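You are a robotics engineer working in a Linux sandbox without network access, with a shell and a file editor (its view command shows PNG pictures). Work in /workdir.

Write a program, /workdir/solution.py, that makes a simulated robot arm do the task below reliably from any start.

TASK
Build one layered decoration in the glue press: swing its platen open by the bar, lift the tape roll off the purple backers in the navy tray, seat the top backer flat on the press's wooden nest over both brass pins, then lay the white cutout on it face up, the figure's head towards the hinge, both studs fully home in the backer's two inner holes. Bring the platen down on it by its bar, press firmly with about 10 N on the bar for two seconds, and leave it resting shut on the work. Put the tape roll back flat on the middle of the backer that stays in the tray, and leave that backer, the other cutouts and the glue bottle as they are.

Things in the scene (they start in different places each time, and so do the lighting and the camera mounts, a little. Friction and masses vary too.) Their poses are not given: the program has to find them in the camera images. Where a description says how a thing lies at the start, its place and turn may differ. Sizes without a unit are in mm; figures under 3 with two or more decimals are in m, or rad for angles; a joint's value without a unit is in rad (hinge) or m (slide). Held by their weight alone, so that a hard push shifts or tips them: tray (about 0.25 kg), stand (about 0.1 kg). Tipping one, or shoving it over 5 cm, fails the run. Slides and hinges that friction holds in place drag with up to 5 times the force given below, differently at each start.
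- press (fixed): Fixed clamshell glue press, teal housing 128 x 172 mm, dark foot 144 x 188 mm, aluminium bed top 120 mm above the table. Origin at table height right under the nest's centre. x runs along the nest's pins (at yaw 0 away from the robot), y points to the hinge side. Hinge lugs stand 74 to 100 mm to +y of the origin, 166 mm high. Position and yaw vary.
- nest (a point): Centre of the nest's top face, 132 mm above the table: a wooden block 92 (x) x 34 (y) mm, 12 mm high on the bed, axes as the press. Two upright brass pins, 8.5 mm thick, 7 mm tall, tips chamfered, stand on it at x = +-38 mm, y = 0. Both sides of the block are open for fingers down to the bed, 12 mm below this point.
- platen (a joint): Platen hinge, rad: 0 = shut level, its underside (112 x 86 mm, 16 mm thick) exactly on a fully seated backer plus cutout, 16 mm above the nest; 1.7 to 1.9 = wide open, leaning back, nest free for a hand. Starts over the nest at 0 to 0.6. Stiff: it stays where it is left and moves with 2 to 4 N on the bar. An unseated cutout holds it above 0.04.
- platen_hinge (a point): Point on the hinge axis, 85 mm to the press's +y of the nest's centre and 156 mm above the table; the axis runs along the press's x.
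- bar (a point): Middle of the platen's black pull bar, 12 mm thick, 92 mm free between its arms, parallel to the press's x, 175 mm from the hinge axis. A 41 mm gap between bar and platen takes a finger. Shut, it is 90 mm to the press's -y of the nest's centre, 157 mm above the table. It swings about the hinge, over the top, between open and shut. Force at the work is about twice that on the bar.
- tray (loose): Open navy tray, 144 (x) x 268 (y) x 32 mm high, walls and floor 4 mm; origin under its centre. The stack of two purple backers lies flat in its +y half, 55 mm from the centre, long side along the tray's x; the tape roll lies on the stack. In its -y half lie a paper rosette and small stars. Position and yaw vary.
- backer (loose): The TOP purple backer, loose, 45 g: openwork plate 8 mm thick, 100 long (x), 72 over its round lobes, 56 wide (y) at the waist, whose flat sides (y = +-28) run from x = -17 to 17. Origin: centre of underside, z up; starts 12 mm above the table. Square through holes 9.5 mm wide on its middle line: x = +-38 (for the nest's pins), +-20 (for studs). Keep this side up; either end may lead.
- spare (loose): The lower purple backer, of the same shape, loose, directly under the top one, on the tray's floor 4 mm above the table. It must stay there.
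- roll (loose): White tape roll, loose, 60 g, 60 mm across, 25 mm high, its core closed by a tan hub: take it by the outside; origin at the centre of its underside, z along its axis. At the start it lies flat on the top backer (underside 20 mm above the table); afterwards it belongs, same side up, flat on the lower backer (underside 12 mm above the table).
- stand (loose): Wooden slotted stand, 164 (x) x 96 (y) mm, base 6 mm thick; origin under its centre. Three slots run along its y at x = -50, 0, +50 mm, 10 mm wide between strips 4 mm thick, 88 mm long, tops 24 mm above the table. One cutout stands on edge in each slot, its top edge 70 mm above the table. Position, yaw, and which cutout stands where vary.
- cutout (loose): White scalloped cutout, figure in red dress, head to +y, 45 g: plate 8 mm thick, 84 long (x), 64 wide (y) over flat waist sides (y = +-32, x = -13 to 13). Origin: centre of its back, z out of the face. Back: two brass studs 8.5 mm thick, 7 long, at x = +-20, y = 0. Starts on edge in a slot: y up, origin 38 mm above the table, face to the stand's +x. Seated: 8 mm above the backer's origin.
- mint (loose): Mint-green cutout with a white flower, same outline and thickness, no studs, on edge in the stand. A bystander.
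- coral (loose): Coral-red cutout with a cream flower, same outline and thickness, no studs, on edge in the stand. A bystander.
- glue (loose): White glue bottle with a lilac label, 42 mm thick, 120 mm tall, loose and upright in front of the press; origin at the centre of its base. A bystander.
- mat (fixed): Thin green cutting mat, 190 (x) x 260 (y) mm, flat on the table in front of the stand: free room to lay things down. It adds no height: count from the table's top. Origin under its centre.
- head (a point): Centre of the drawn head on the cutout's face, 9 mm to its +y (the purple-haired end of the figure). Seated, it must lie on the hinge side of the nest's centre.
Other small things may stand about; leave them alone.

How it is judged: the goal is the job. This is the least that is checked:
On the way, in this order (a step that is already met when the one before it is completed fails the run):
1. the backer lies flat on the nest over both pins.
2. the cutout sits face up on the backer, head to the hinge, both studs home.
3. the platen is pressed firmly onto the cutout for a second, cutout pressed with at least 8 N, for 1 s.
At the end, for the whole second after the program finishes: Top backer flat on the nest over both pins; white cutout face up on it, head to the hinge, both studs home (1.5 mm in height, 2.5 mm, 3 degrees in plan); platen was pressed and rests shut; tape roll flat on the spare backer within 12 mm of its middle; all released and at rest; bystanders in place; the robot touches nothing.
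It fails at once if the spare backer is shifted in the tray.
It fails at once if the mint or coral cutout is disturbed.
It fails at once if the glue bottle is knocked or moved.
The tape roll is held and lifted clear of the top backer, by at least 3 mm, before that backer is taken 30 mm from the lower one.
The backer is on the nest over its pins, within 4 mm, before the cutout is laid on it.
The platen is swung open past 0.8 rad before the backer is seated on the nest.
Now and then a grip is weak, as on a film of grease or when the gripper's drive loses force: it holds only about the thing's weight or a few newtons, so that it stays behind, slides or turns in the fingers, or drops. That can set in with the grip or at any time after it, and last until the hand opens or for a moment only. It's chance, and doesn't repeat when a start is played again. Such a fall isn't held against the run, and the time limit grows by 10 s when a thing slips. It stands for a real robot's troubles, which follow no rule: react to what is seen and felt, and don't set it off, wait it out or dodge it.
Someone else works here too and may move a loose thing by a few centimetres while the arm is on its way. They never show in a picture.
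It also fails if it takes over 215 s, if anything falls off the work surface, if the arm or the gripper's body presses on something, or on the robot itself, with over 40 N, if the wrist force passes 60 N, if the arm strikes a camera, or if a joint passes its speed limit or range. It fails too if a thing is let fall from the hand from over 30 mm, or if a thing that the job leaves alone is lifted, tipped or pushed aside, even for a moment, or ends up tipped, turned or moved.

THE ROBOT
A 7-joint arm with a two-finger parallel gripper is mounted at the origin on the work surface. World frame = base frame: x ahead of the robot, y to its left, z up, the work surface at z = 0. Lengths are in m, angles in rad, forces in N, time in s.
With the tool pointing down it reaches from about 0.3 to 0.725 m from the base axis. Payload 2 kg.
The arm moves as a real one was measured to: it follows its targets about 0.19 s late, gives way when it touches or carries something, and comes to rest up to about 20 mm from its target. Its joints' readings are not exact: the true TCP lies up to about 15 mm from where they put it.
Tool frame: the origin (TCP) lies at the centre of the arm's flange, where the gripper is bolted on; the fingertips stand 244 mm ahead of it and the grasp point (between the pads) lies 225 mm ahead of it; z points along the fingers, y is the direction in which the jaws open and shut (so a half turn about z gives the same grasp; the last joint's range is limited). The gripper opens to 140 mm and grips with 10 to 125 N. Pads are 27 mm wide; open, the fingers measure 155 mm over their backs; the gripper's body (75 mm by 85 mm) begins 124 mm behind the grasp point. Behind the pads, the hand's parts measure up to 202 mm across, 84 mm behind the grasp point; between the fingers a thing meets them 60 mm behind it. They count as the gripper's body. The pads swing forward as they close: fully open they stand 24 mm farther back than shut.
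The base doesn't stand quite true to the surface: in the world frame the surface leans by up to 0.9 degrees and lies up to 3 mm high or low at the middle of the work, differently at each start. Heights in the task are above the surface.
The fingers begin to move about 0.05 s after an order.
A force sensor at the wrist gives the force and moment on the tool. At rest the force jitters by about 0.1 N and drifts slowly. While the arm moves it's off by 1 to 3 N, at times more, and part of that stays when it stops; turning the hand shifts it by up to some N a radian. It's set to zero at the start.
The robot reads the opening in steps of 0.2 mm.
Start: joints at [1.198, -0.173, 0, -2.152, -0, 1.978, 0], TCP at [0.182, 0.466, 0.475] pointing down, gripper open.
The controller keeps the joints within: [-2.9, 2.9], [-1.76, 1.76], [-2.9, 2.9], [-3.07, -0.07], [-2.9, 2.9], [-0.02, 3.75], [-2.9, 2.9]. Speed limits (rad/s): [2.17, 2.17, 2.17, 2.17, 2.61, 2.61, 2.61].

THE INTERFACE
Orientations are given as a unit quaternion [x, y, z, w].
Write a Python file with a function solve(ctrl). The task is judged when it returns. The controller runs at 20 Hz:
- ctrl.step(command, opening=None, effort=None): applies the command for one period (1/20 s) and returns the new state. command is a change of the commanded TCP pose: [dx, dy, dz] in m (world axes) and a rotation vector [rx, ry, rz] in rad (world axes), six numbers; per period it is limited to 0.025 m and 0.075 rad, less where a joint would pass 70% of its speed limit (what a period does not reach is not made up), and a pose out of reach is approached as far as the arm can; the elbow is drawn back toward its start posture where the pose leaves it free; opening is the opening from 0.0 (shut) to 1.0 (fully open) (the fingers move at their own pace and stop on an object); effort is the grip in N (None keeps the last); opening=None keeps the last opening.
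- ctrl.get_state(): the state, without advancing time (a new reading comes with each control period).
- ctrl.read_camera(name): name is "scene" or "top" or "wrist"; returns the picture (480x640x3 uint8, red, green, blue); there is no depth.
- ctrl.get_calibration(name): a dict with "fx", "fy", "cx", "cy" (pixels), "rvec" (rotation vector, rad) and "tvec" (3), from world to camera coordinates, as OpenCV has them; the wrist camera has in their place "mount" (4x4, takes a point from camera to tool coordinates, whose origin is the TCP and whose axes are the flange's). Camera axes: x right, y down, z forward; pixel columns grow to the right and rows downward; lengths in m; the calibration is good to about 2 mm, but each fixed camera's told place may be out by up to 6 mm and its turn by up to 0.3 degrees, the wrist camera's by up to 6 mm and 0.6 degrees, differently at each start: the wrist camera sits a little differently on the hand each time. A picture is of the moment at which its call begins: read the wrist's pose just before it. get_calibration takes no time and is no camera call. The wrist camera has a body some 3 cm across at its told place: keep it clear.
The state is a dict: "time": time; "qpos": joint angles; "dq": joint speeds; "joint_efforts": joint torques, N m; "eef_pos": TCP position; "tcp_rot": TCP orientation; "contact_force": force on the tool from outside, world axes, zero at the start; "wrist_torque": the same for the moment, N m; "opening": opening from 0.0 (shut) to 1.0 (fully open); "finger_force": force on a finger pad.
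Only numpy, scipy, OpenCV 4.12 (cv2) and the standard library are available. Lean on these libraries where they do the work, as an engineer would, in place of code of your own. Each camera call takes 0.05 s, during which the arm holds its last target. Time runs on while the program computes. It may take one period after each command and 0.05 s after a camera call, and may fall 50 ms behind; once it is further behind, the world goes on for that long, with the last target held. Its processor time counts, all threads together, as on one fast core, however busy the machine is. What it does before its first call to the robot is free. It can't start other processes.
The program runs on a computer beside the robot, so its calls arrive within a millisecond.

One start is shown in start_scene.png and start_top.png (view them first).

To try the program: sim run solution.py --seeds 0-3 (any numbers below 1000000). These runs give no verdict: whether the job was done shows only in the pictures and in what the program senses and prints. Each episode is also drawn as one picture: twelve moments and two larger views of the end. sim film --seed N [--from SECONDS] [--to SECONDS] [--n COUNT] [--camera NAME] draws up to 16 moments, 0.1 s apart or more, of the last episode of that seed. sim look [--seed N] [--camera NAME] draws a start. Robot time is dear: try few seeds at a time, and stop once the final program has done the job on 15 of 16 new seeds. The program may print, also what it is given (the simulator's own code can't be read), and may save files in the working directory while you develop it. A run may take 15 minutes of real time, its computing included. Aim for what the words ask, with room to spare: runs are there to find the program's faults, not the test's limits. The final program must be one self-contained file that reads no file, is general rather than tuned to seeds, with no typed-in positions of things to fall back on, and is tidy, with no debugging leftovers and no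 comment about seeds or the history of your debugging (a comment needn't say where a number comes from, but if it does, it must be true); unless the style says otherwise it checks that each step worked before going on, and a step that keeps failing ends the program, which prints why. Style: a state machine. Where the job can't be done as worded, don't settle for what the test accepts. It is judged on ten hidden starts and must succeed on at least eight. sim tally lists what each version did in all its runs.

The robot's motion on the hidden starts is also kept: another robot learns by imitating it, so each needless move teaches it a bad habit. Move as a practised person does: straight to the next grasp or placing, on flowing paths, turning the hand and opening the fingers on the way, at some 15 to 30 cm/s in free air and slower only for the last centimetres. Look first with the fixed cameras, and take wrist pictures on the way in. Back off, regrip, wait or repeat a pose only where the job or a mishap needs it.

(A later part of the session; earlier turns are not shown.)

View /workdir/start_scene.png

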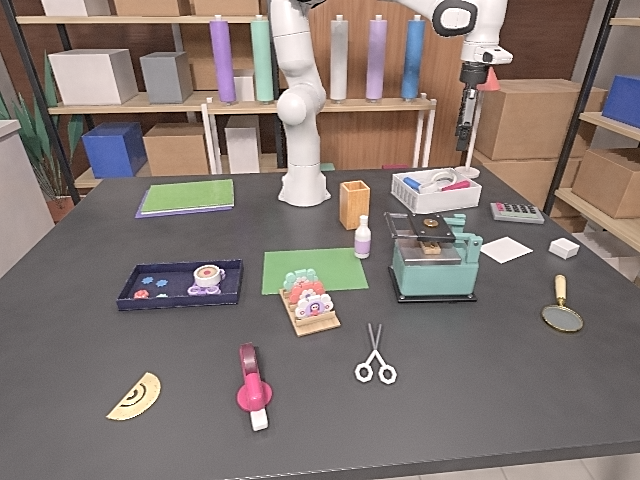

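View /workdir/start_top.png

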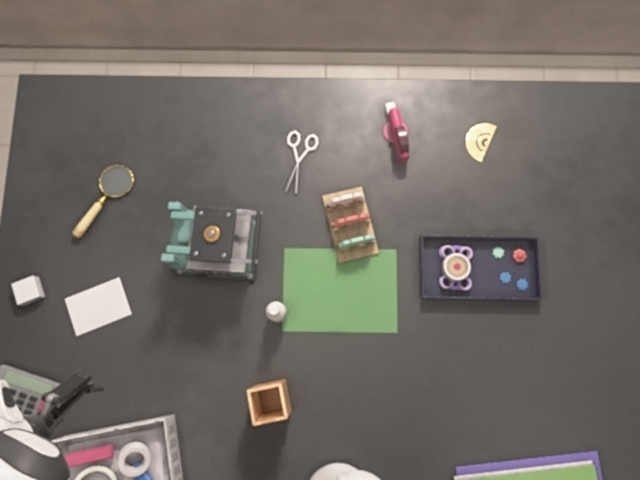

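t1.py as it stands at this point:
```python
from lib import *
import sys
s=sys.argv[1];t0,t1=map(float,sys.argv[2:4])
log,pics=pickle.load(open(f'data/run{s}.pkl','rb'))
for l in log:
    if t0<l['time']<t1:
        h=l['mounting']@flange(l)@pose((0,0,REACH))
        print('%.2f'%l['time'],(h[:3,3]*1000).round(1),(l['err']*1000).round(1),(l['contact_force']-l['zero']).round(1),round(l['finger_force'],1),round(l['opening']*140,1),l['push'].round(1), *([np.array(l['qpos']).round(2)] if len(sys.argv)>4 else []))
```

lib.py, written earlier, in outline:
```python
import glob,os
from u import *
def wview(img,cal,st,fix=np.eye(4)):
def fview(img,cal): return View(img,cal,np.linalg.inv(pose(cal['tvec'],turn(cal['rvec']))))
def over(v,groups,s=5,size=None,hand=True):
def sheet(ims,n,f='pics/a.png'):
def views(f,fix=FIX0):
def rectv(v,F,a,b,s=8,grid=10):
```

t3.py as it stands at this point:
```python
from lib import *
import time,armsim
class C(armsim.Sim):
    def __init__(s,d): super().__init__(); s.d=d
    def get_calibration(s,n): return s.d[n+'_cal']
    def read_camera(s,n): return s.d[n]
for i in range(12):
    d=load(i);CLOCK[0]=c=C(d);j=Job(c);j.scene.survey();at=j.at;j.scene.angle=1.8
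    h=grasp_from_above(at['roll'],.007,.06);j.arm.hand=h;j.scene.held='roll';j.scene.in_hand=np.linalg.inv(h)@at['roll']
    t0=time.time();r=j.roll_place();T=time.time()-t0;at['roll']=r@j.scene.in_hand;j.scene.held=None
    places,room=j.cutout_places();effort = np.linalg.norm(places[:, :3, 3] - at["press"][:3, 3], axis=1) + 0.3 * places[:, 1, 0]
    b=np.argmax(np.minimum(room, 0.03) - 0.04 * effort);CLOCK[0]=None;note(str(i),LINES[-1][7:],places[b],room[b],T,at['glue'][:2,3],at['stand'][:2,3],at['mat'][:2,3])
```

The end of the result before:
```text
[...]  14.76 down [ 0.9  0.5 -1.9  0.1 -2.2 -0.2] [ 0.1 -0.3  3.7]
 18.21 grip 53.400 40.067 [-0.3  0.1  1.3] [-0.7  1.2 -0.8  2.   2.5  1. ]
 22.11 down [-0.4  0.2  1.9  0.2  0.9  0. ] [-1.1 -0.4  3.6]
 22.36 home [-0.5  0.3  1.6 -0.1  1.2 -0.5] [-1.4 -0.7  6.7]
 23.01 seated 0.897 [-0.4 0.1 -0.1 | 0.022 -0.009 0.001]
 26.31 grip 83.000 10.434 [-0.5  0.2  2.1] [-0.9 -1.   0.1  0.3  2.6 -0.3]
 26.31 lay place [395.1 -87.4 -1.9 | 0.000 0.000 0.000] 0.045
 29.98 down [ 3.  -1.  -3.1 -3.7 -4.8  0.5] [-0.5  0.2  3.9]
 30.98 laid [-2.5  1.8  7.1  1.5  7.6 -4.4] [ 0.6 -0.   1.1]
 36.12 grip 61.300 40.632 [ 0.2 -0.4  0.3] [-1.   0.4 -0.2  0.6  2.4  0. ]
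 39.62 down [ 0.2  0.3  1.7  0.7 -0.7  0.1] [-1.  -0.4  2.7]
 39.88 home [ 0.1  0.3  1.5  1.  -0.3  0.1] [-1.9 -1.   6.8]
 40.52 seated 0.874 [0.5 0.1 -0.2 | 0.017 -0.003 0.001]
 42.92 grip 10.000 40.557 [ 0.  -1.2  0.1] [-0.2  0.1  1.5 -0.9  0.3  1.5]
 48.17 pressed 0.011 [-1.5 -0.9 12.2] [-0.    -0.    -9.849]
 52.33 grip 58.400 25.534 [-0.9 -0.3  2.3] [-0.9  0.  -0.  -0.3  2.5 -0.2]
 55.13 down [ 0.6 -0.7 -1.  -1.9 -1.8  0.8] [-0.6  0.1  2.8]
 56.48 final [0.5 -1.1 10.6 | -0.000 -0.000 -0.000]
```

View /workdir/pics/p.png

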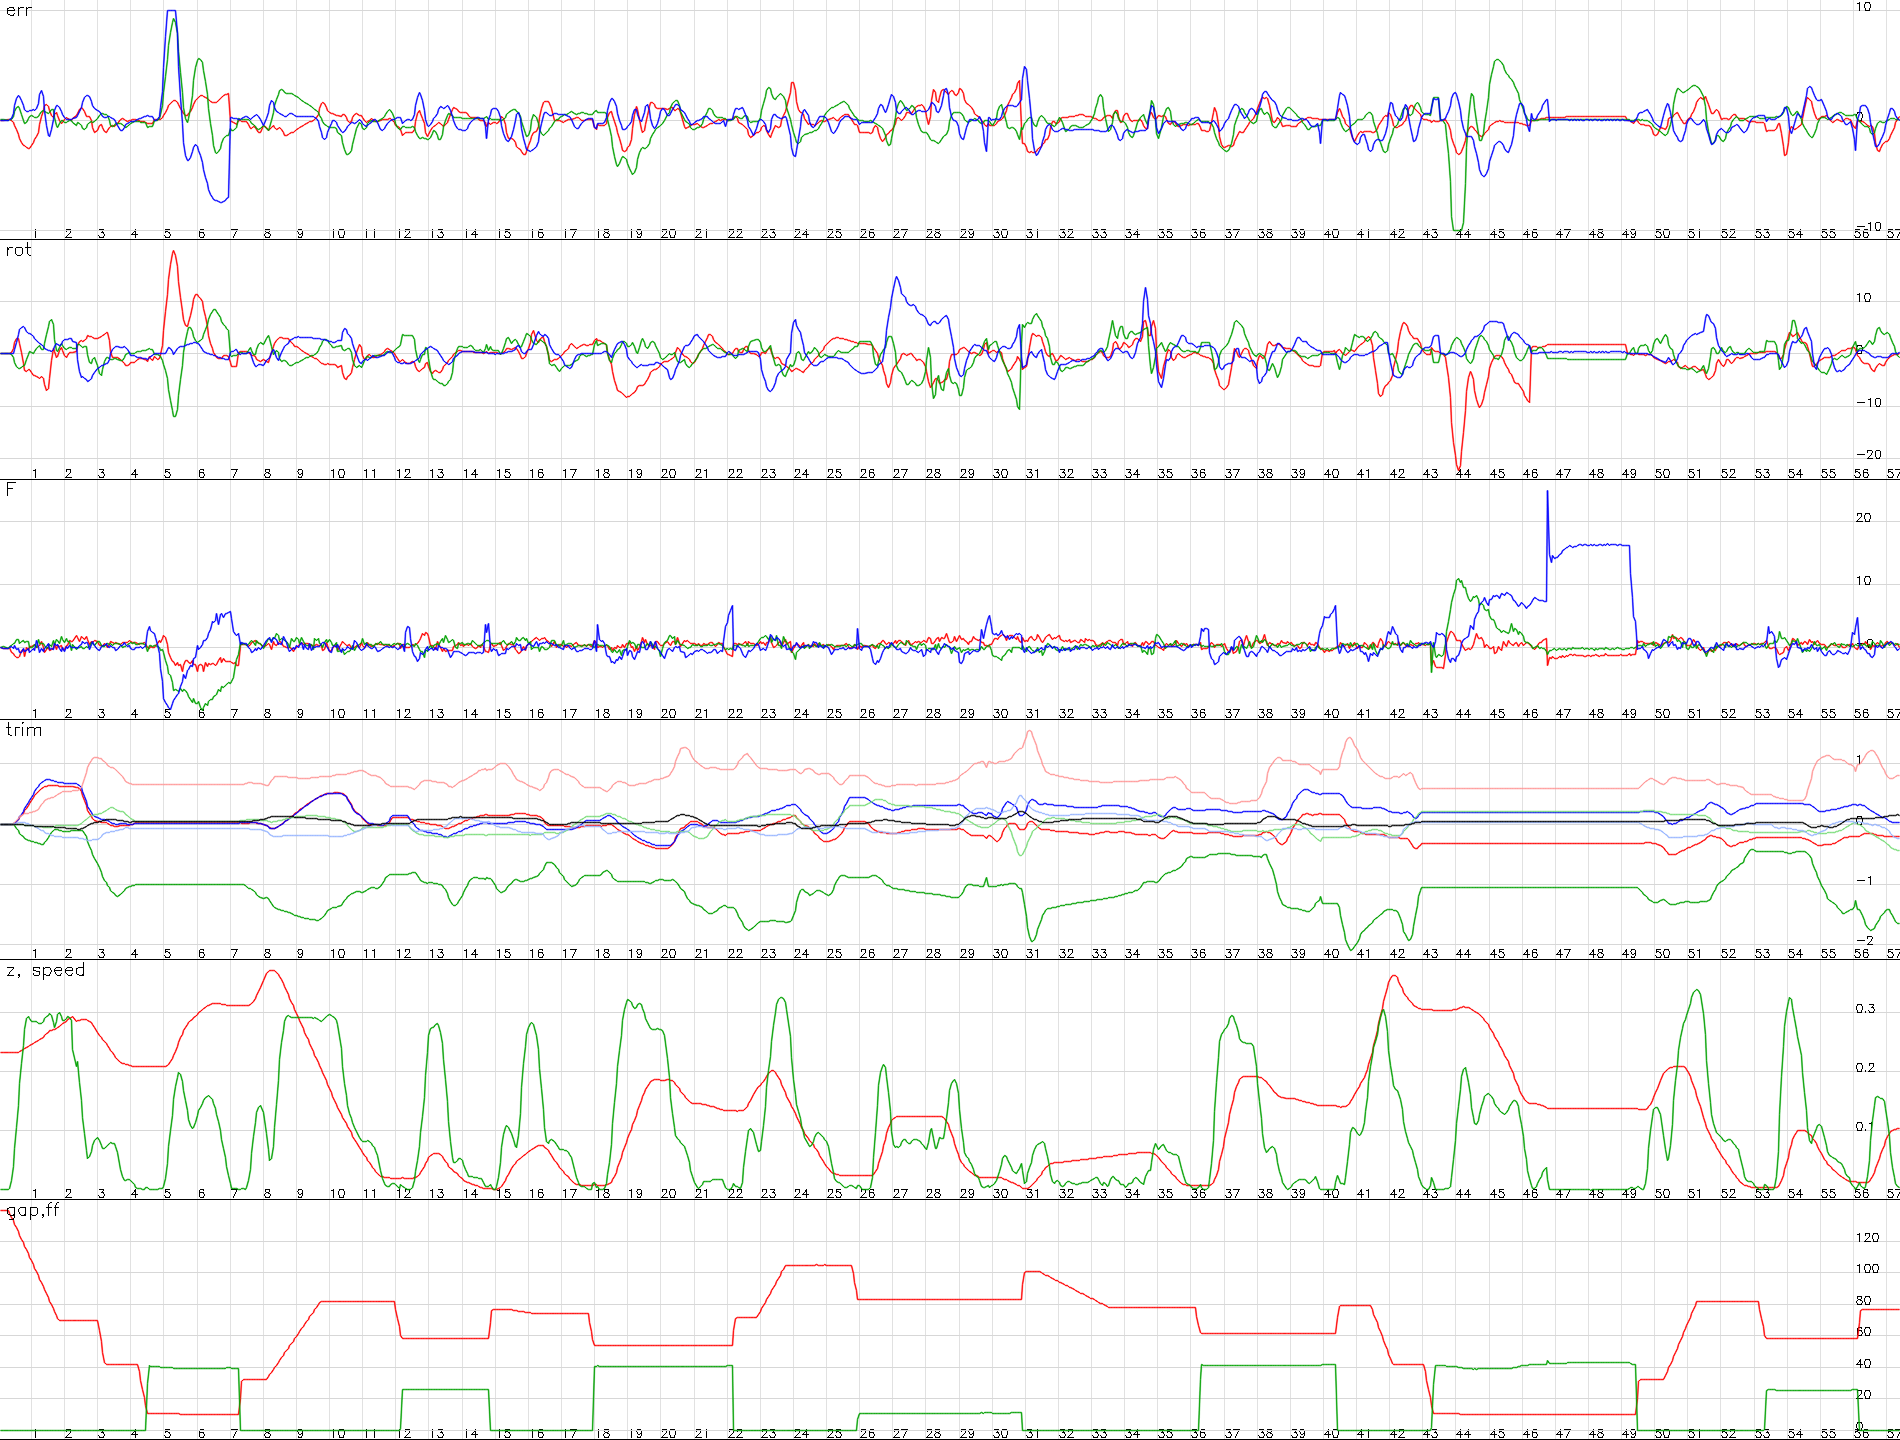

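```bash
cd /workdir && python3 t1.py 11 17.2 18.6 | cut -c1-130; sed -n '/17.45 grip/,/21.42 grip/p' data/log11.txt | cut -c1-120; for s in 11 12; do grep -E 'nest|seated|held' data/log$s.txt | cut -c1-100; done; cat > t3.py <<'E'
from lib import *
import re
def P(line):
    m=re.search(r'\[(\S+) (\S+) (\S+) \| (\S+) (\S+) (\S+)\]',line);x=list(map(float,m.groups()));return pose(np.array(x[:3])/1000,Rotation.from_euler('xyz',x[3:]).as_matrix())
ims=[]
for s in (11,12):
    V=runviews(s);L=open(f'data/log{s}.txt').readlines();k=0
    for i,l in enumerate(L):
        if ' seated ' in l:
            t=float(l.split()[0]);v=V[min(V,key=lambda x:abs(x-t+.05))];p=P(L[i-1]);f=p@pose(.008*k*Z)@P(l)
            ims.append(over(v,(backer_edges,cutout_edges)[k](f,v)+open_press_edges(p,v),3,size=(320,300)));k+=1
sheet(ims,2)
E
python3 t3.py
```

View /workdir/pics/a.png

```text
17.25 [ 508.2 -155.7   15.8] [-0.4  0.4  0.   0.7  0.4  0.1] [ 0.  -0.4  0.1] 0.0 57.5 [0. 0. 0.]
17.30 [ 508.8 -155.9   16.6] [-1.1  0.7 -0.8  1.2  2.4  0.3] [ 0.4 -0.5  1.2] 40.0 53.4 [0. 0. 0.]
17.35 [ 509.1 -156.    16.9] [-1.4  0.8 -1.1  1.5  3.2  0.3] [ 0.2 -0.4 -0.4] 39.9 53.4 [0. 0. 0.]
17.40 [ 508.7 -155.9   16.6] [-1.   0.7 -0.8  1.3  2.5  0.3] [-0.  -0.4 -0.3] 39.9 53.4 [0. 0. 0.]
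17.45 [ 508.2 -155.8   16.3] [-0.5  0.5 -0.5  1.1  1.7  0.3] [-0.3 -0.5  0.6] 40.0 53.4 [0. 0. 0.]
17.50 [ 508.2 -155.8   16.2] [-0.5  0.5 -0.4  1.1  1.7  0.3] [-0.3 -0.2  1. ] 40.0 53.4 [0. 0. 0.]
17.55 [ 508.2 -155.8   16.3] [-0.5  0.5 -0.5  1.1  1.8  0.3] [ 0.3 -0.2  0.8] 40.0 53.4 [0. 0. 0.]
17.60 [ 508.3 -155.8   16.6] [-0.6  0.6 -0.5  1.2  2.3  0.3] [ 0.8 -0.3 -1.3] 39.9 53.4 [0. 0. 0.]
17.65 [ 508.1 -155.6   18. ] [-0.4  0.4 -0.4  0.9  1.8  0.3] [ 0.7 -0.2 -1.9] 39.9 53.4 [0. 0. 0.]
17.70 [ 507.3 -155.3   20.9] [ 0.4  0.1 -0.2 -0.1 -0.   0.3] [-0.  -0.5 -2.2] 40.0 53.4 [0. 0. 0.]
17.75 [ 506.8 -154.9   26.2] [ 0.9 -0.3 -0.1 -1.3 -1.9  0.2] [-0.1 -0.4 -1.7] 32.3 53.8 [0. 0. 0.]
17.80 [ 507.3 -154.3   34.2] [ 0.4 -0.7 -0.3 -2.4 -2.  -0.5] [ 0.2 -0.7 -1.1] 6.5 55.6 [0. 0. 0.]
17.85 [ 508.7 -152.9   44.6] [-0.9 -1.2 -0.6 -3.5 -0.3 -1.1] [-0.5 -1.6 -1.4] 30.7 52.7 [0. 0. 0.]
17.90 [ 510.1 -150.7   56.7] [-2.2 -1.3 -0.9 -3.3  1.8 -1.3] [-0.  -1.8  0.9] 0.0 33.1 [0. 0. 0.]
17.95 [ 511.2 -146.3   69.9] [ -1.   -4.4 -13.2  -1.1   1.2   0.9] [-0.5 -1.2  0.2] 0.0 12.8 [0. 0. 0.]
18.00 [ 511.7 -140.4   83.2] [ -1.6 -10.3 -26.4  -1.9   1.9   1.3] [ 0.1 -0.5  1.8] 0.0 22.6 [0. 0. 0.]
18.05 [ 513.3 -135.3   93.5] [ -3.2 -15.4 -36.7  -1.    8.7  -0.4] [-0.7  2.1  4.5] 0.0 35.1 [0. 0. 0.]
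18.10 [ 514.7 -133.3   97.5] [ -4.5 -17.4 -40.7   0.2  15.3  -3.2] [0.5 2.9 6. ] 0.0 47.7 [0. 0. 0.]
18.15 [ 514.2 -134.7   93.9] [ -4.  -16.  -37.2   0.8  16.6  -0.7] [0.  1.8 5.3] 0.0 60.2 [0. 0. 0.]
18.20 [ 512.5 -139.5   83.8] [ -2.4 -11.2 -27.    1.6  15.4   2.2] [0.2 1.7 2.7] 0.0 70.5 [0. 0. 0.]
18.25 [ 509.5 -146.5   69.7] [  0.7  -4.2 -13.    1.7   9.5   3.6] [ 0.4  1.  -0.6] 0.0 71.4 [0. 0. 0.]
18.30 [ 505.2 -153.4   56.2] [ 4.9  2.7  0.5  0.5 -1.7  4. ] [-1.1 -2.1 -3.6] 0.0 72.7 [0. 0. 0.]
18.35 [ 501.4 -158.3   47.3] [  8.7   7.5  10.   -1.5 -13.    2.8] [-1.1 -2.1 -5.2] 0.0 74.3 [0. 0. 0.]
18.40 [ 500.6 -160.7   45.5] [  9.4   9.8  13.7  -2.7 -17.3   1.4] [-1.1 -1.9 -5.2] 0.0 75.7 [0. 0. 0.]
18.45 [ 503.  -161.3   50.4] [  6.9  10.1  12.8  -2.5 -14.4   0.6] [-1.1 -0.8 -4.5] 0.0 77.3 [0. 0. 0.]
18.50 [ 506.9 -160.9   59.7] [ 2.7  9.2  9.6 -1.8 -7.   0.9] [ 1.3 -0.3 -1.1] 0.0 78.9 [0. 0. 0.]
18.55 [ 509.3 -160.    70.5] [ 0.1  7.8  6.3 -2.  -1.7  1.5] [1.3 0.1 0.9] 0.0 80.3 [0. 0. 0.]
 17.45 grip 53.400 40.046 [-0.2 -0.5  0.2] [-0.5  0.5 -0.5  1.1  1.7  0.3]
 17.45 STATE seat_backer
 17.45 travel [2.42 2.42 0.17 1.09 0.2  0.   0.45] 2.216
 18.20 STATE find_backer
 18.20 travel [0.67 0.68 0.06 0.68 0.   0.   0.45] 0.674
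 19.10 look_for 0.627 [509.0 -151.2 5.7 | -0.007 0.016 -0.222]
 19.17 look_for 0.914 [501.3 -127.1 11.4 | -0.023 -0.023 -0.453]
 19.17 STATE take_backer
 19.17 travel [0.89 0.9  0.   0.45 0.   0.03 0.9 ] 0.900
 19.72 fit 0.932 0.641
 19.72 spot 0.932 [501.4 -126.2 10.8 | -0.000 -0.001 -0.458]
 20.27 fit 0.896 0.723
 20.27 spot 0.896 [501.0 -125.9 10.8 | 0.001 -0.001 -0.449]
 20.87 fit 0.902 0.680
 20.87 spot 0.902 [500.6 -125.2 10.7 | 0.001 -0.002 -0.449]
 21.42 grip 53.400 40.183 [-0.  -0.1  1.9] [-0.8  1.  -0.6  1.6  2.8  1.9]
  7.80 nest 0.810 [534.9 304.0 136.0 | 0.001 -0.003 -0.223]
 23.37 held 0.719 [-1.0 0.2 -3.9 | 0.000 -0.007 0.000]
 23.37 nest 0.524 [537.7 303.5 135.7 | -0.001 -0.001 -0.212]
 23.87 held 0.785 [-0.7 0.1 -4.9 | 0.002 -0.013 0.002]
 23.87 nest 0.762 [536.9 304.1 132.6 | -0.000 -0.002 -0.220]
 24.27 held 0.779 [-0.6 -0.0 -5.4 | 0.002 -0.015 0.003]
 24.27 nest 0.698 [536.7 303.7 131.9 | 0.000 0.001 -0.225]
 26.17 nest 0.628 [536.7 304.7 135.6 | -0.000 -0.004 -0.212]
 26.17 seated 0.831 [1.2 -1.0 -3.9 | 0.013 -0.038 -0.018]
 41.53 held 0.786 [-0.5 0.2 -3.4 | -0.001 -0.001 0.001]
 41.53 nest 0.692 [538.4 303.4 137.3 | 0.000 -0.000 -0.214]
 42.03 held 0.775 [-0.3 0.2 -4.0 | -0.000 -0.003 0.001]
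 42.03 nest 0.734 [536.7 304.2 133.0 | 0.000 -0.001 -0.220]
 42.43 held 0.698 [-0.4 0.2 -3.6 | -0.003 -0.009 0.005]
 42.43 nest 0.672 [536.3 304.5 131.0 | 0.000 -0.001 -0.217]
 44.48 nest 0.610 [536.5 304.5 136.0 | -0.000 -0.003 -0.212]
 44.48 seated 0.817 [0.8 -0.4 -5.0 | 0.000 -0.032 -0.010]
 57.63 held 0.871 [-0.4 0.2 -7.5 | 0.001 0.000 -0.000]
 58.33 held 0.900 [-0.4 0.2 -7.3 | 0.002 -0.003 -0.000]
 58.93 held 0.843 [-0.4 0.2 -7.2 | 0.003 -0.007 -0.000]
  8.51 nest 0.684 [570.5 264.2 134.8 | 0.000 -0.001 -0.154]
 20.81 held 0.746 [-0.4 -0.1 -4.5 | 0.000 -0.009 -0.006]
 20.81 nest 0.773 [576.0 264.9 130.3 | -0.002 -0.002 -0.142]
 21.31 held 0.721 [-0.1 -0.2 -5.2 | 0.000 -0.018 -0.005]
 21.31 nest 0.855 [575.6 265.7 131.5 | 0.000 0.001 -0.150]
 21.71 held 0.811 [0.2 -0.4 -6.1 | 0.000 -0.028 -0.005]
 21.71 nest 0.742 [575.4 266.0 130.8 | 0.000 0.000 -0.150]
 23.81 nest 0.695 [575.3 265.5 133.3 | 0.001 -0.002 -0.147]
 23.81 seated 0.845 [-0.0 0.7 -3.2 | 0.012 -0.046 -0.001]
 38.88 held 0.786 [-0.5 -0.2 -3.7 | -0.001 0.002 -0.004]
 38.88 nest 0.630 [575.7 263.2 134.5 | 0.000 -0.002 -0.147]
 39.38 held 0.737 [-0.4 -0.0 -3.9 | -0.000 -0.003 -0.003]
 39.38 nest 0.810 [575.6 265.6 132.2 | 0.000 0.000 -0.148]
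 39.78 held 0.793 [-0.3 -0.2 -4.5 | -0.000 -0.000 -0.005]
 39.78 nest 0.776 [575.4 265.7 133.3 | 0.001 -0.002 -0.148]
 41.93 nest 0.753 [575.2 265.9 133.6 | 0.001 -0.002 -0.146]
 41.93 seated 0.778 [0.1 0.2 -2.2 | -0.012 -0.041 -0.002]
 54.68 held 0.836 [-0.4 -0.1 -7.9 | -0.002 -0.002 -0.002]
 55.38 held 0.806 [-0.3 -0.0 -7.9 | -0.003 -0.006 -0.002]
```

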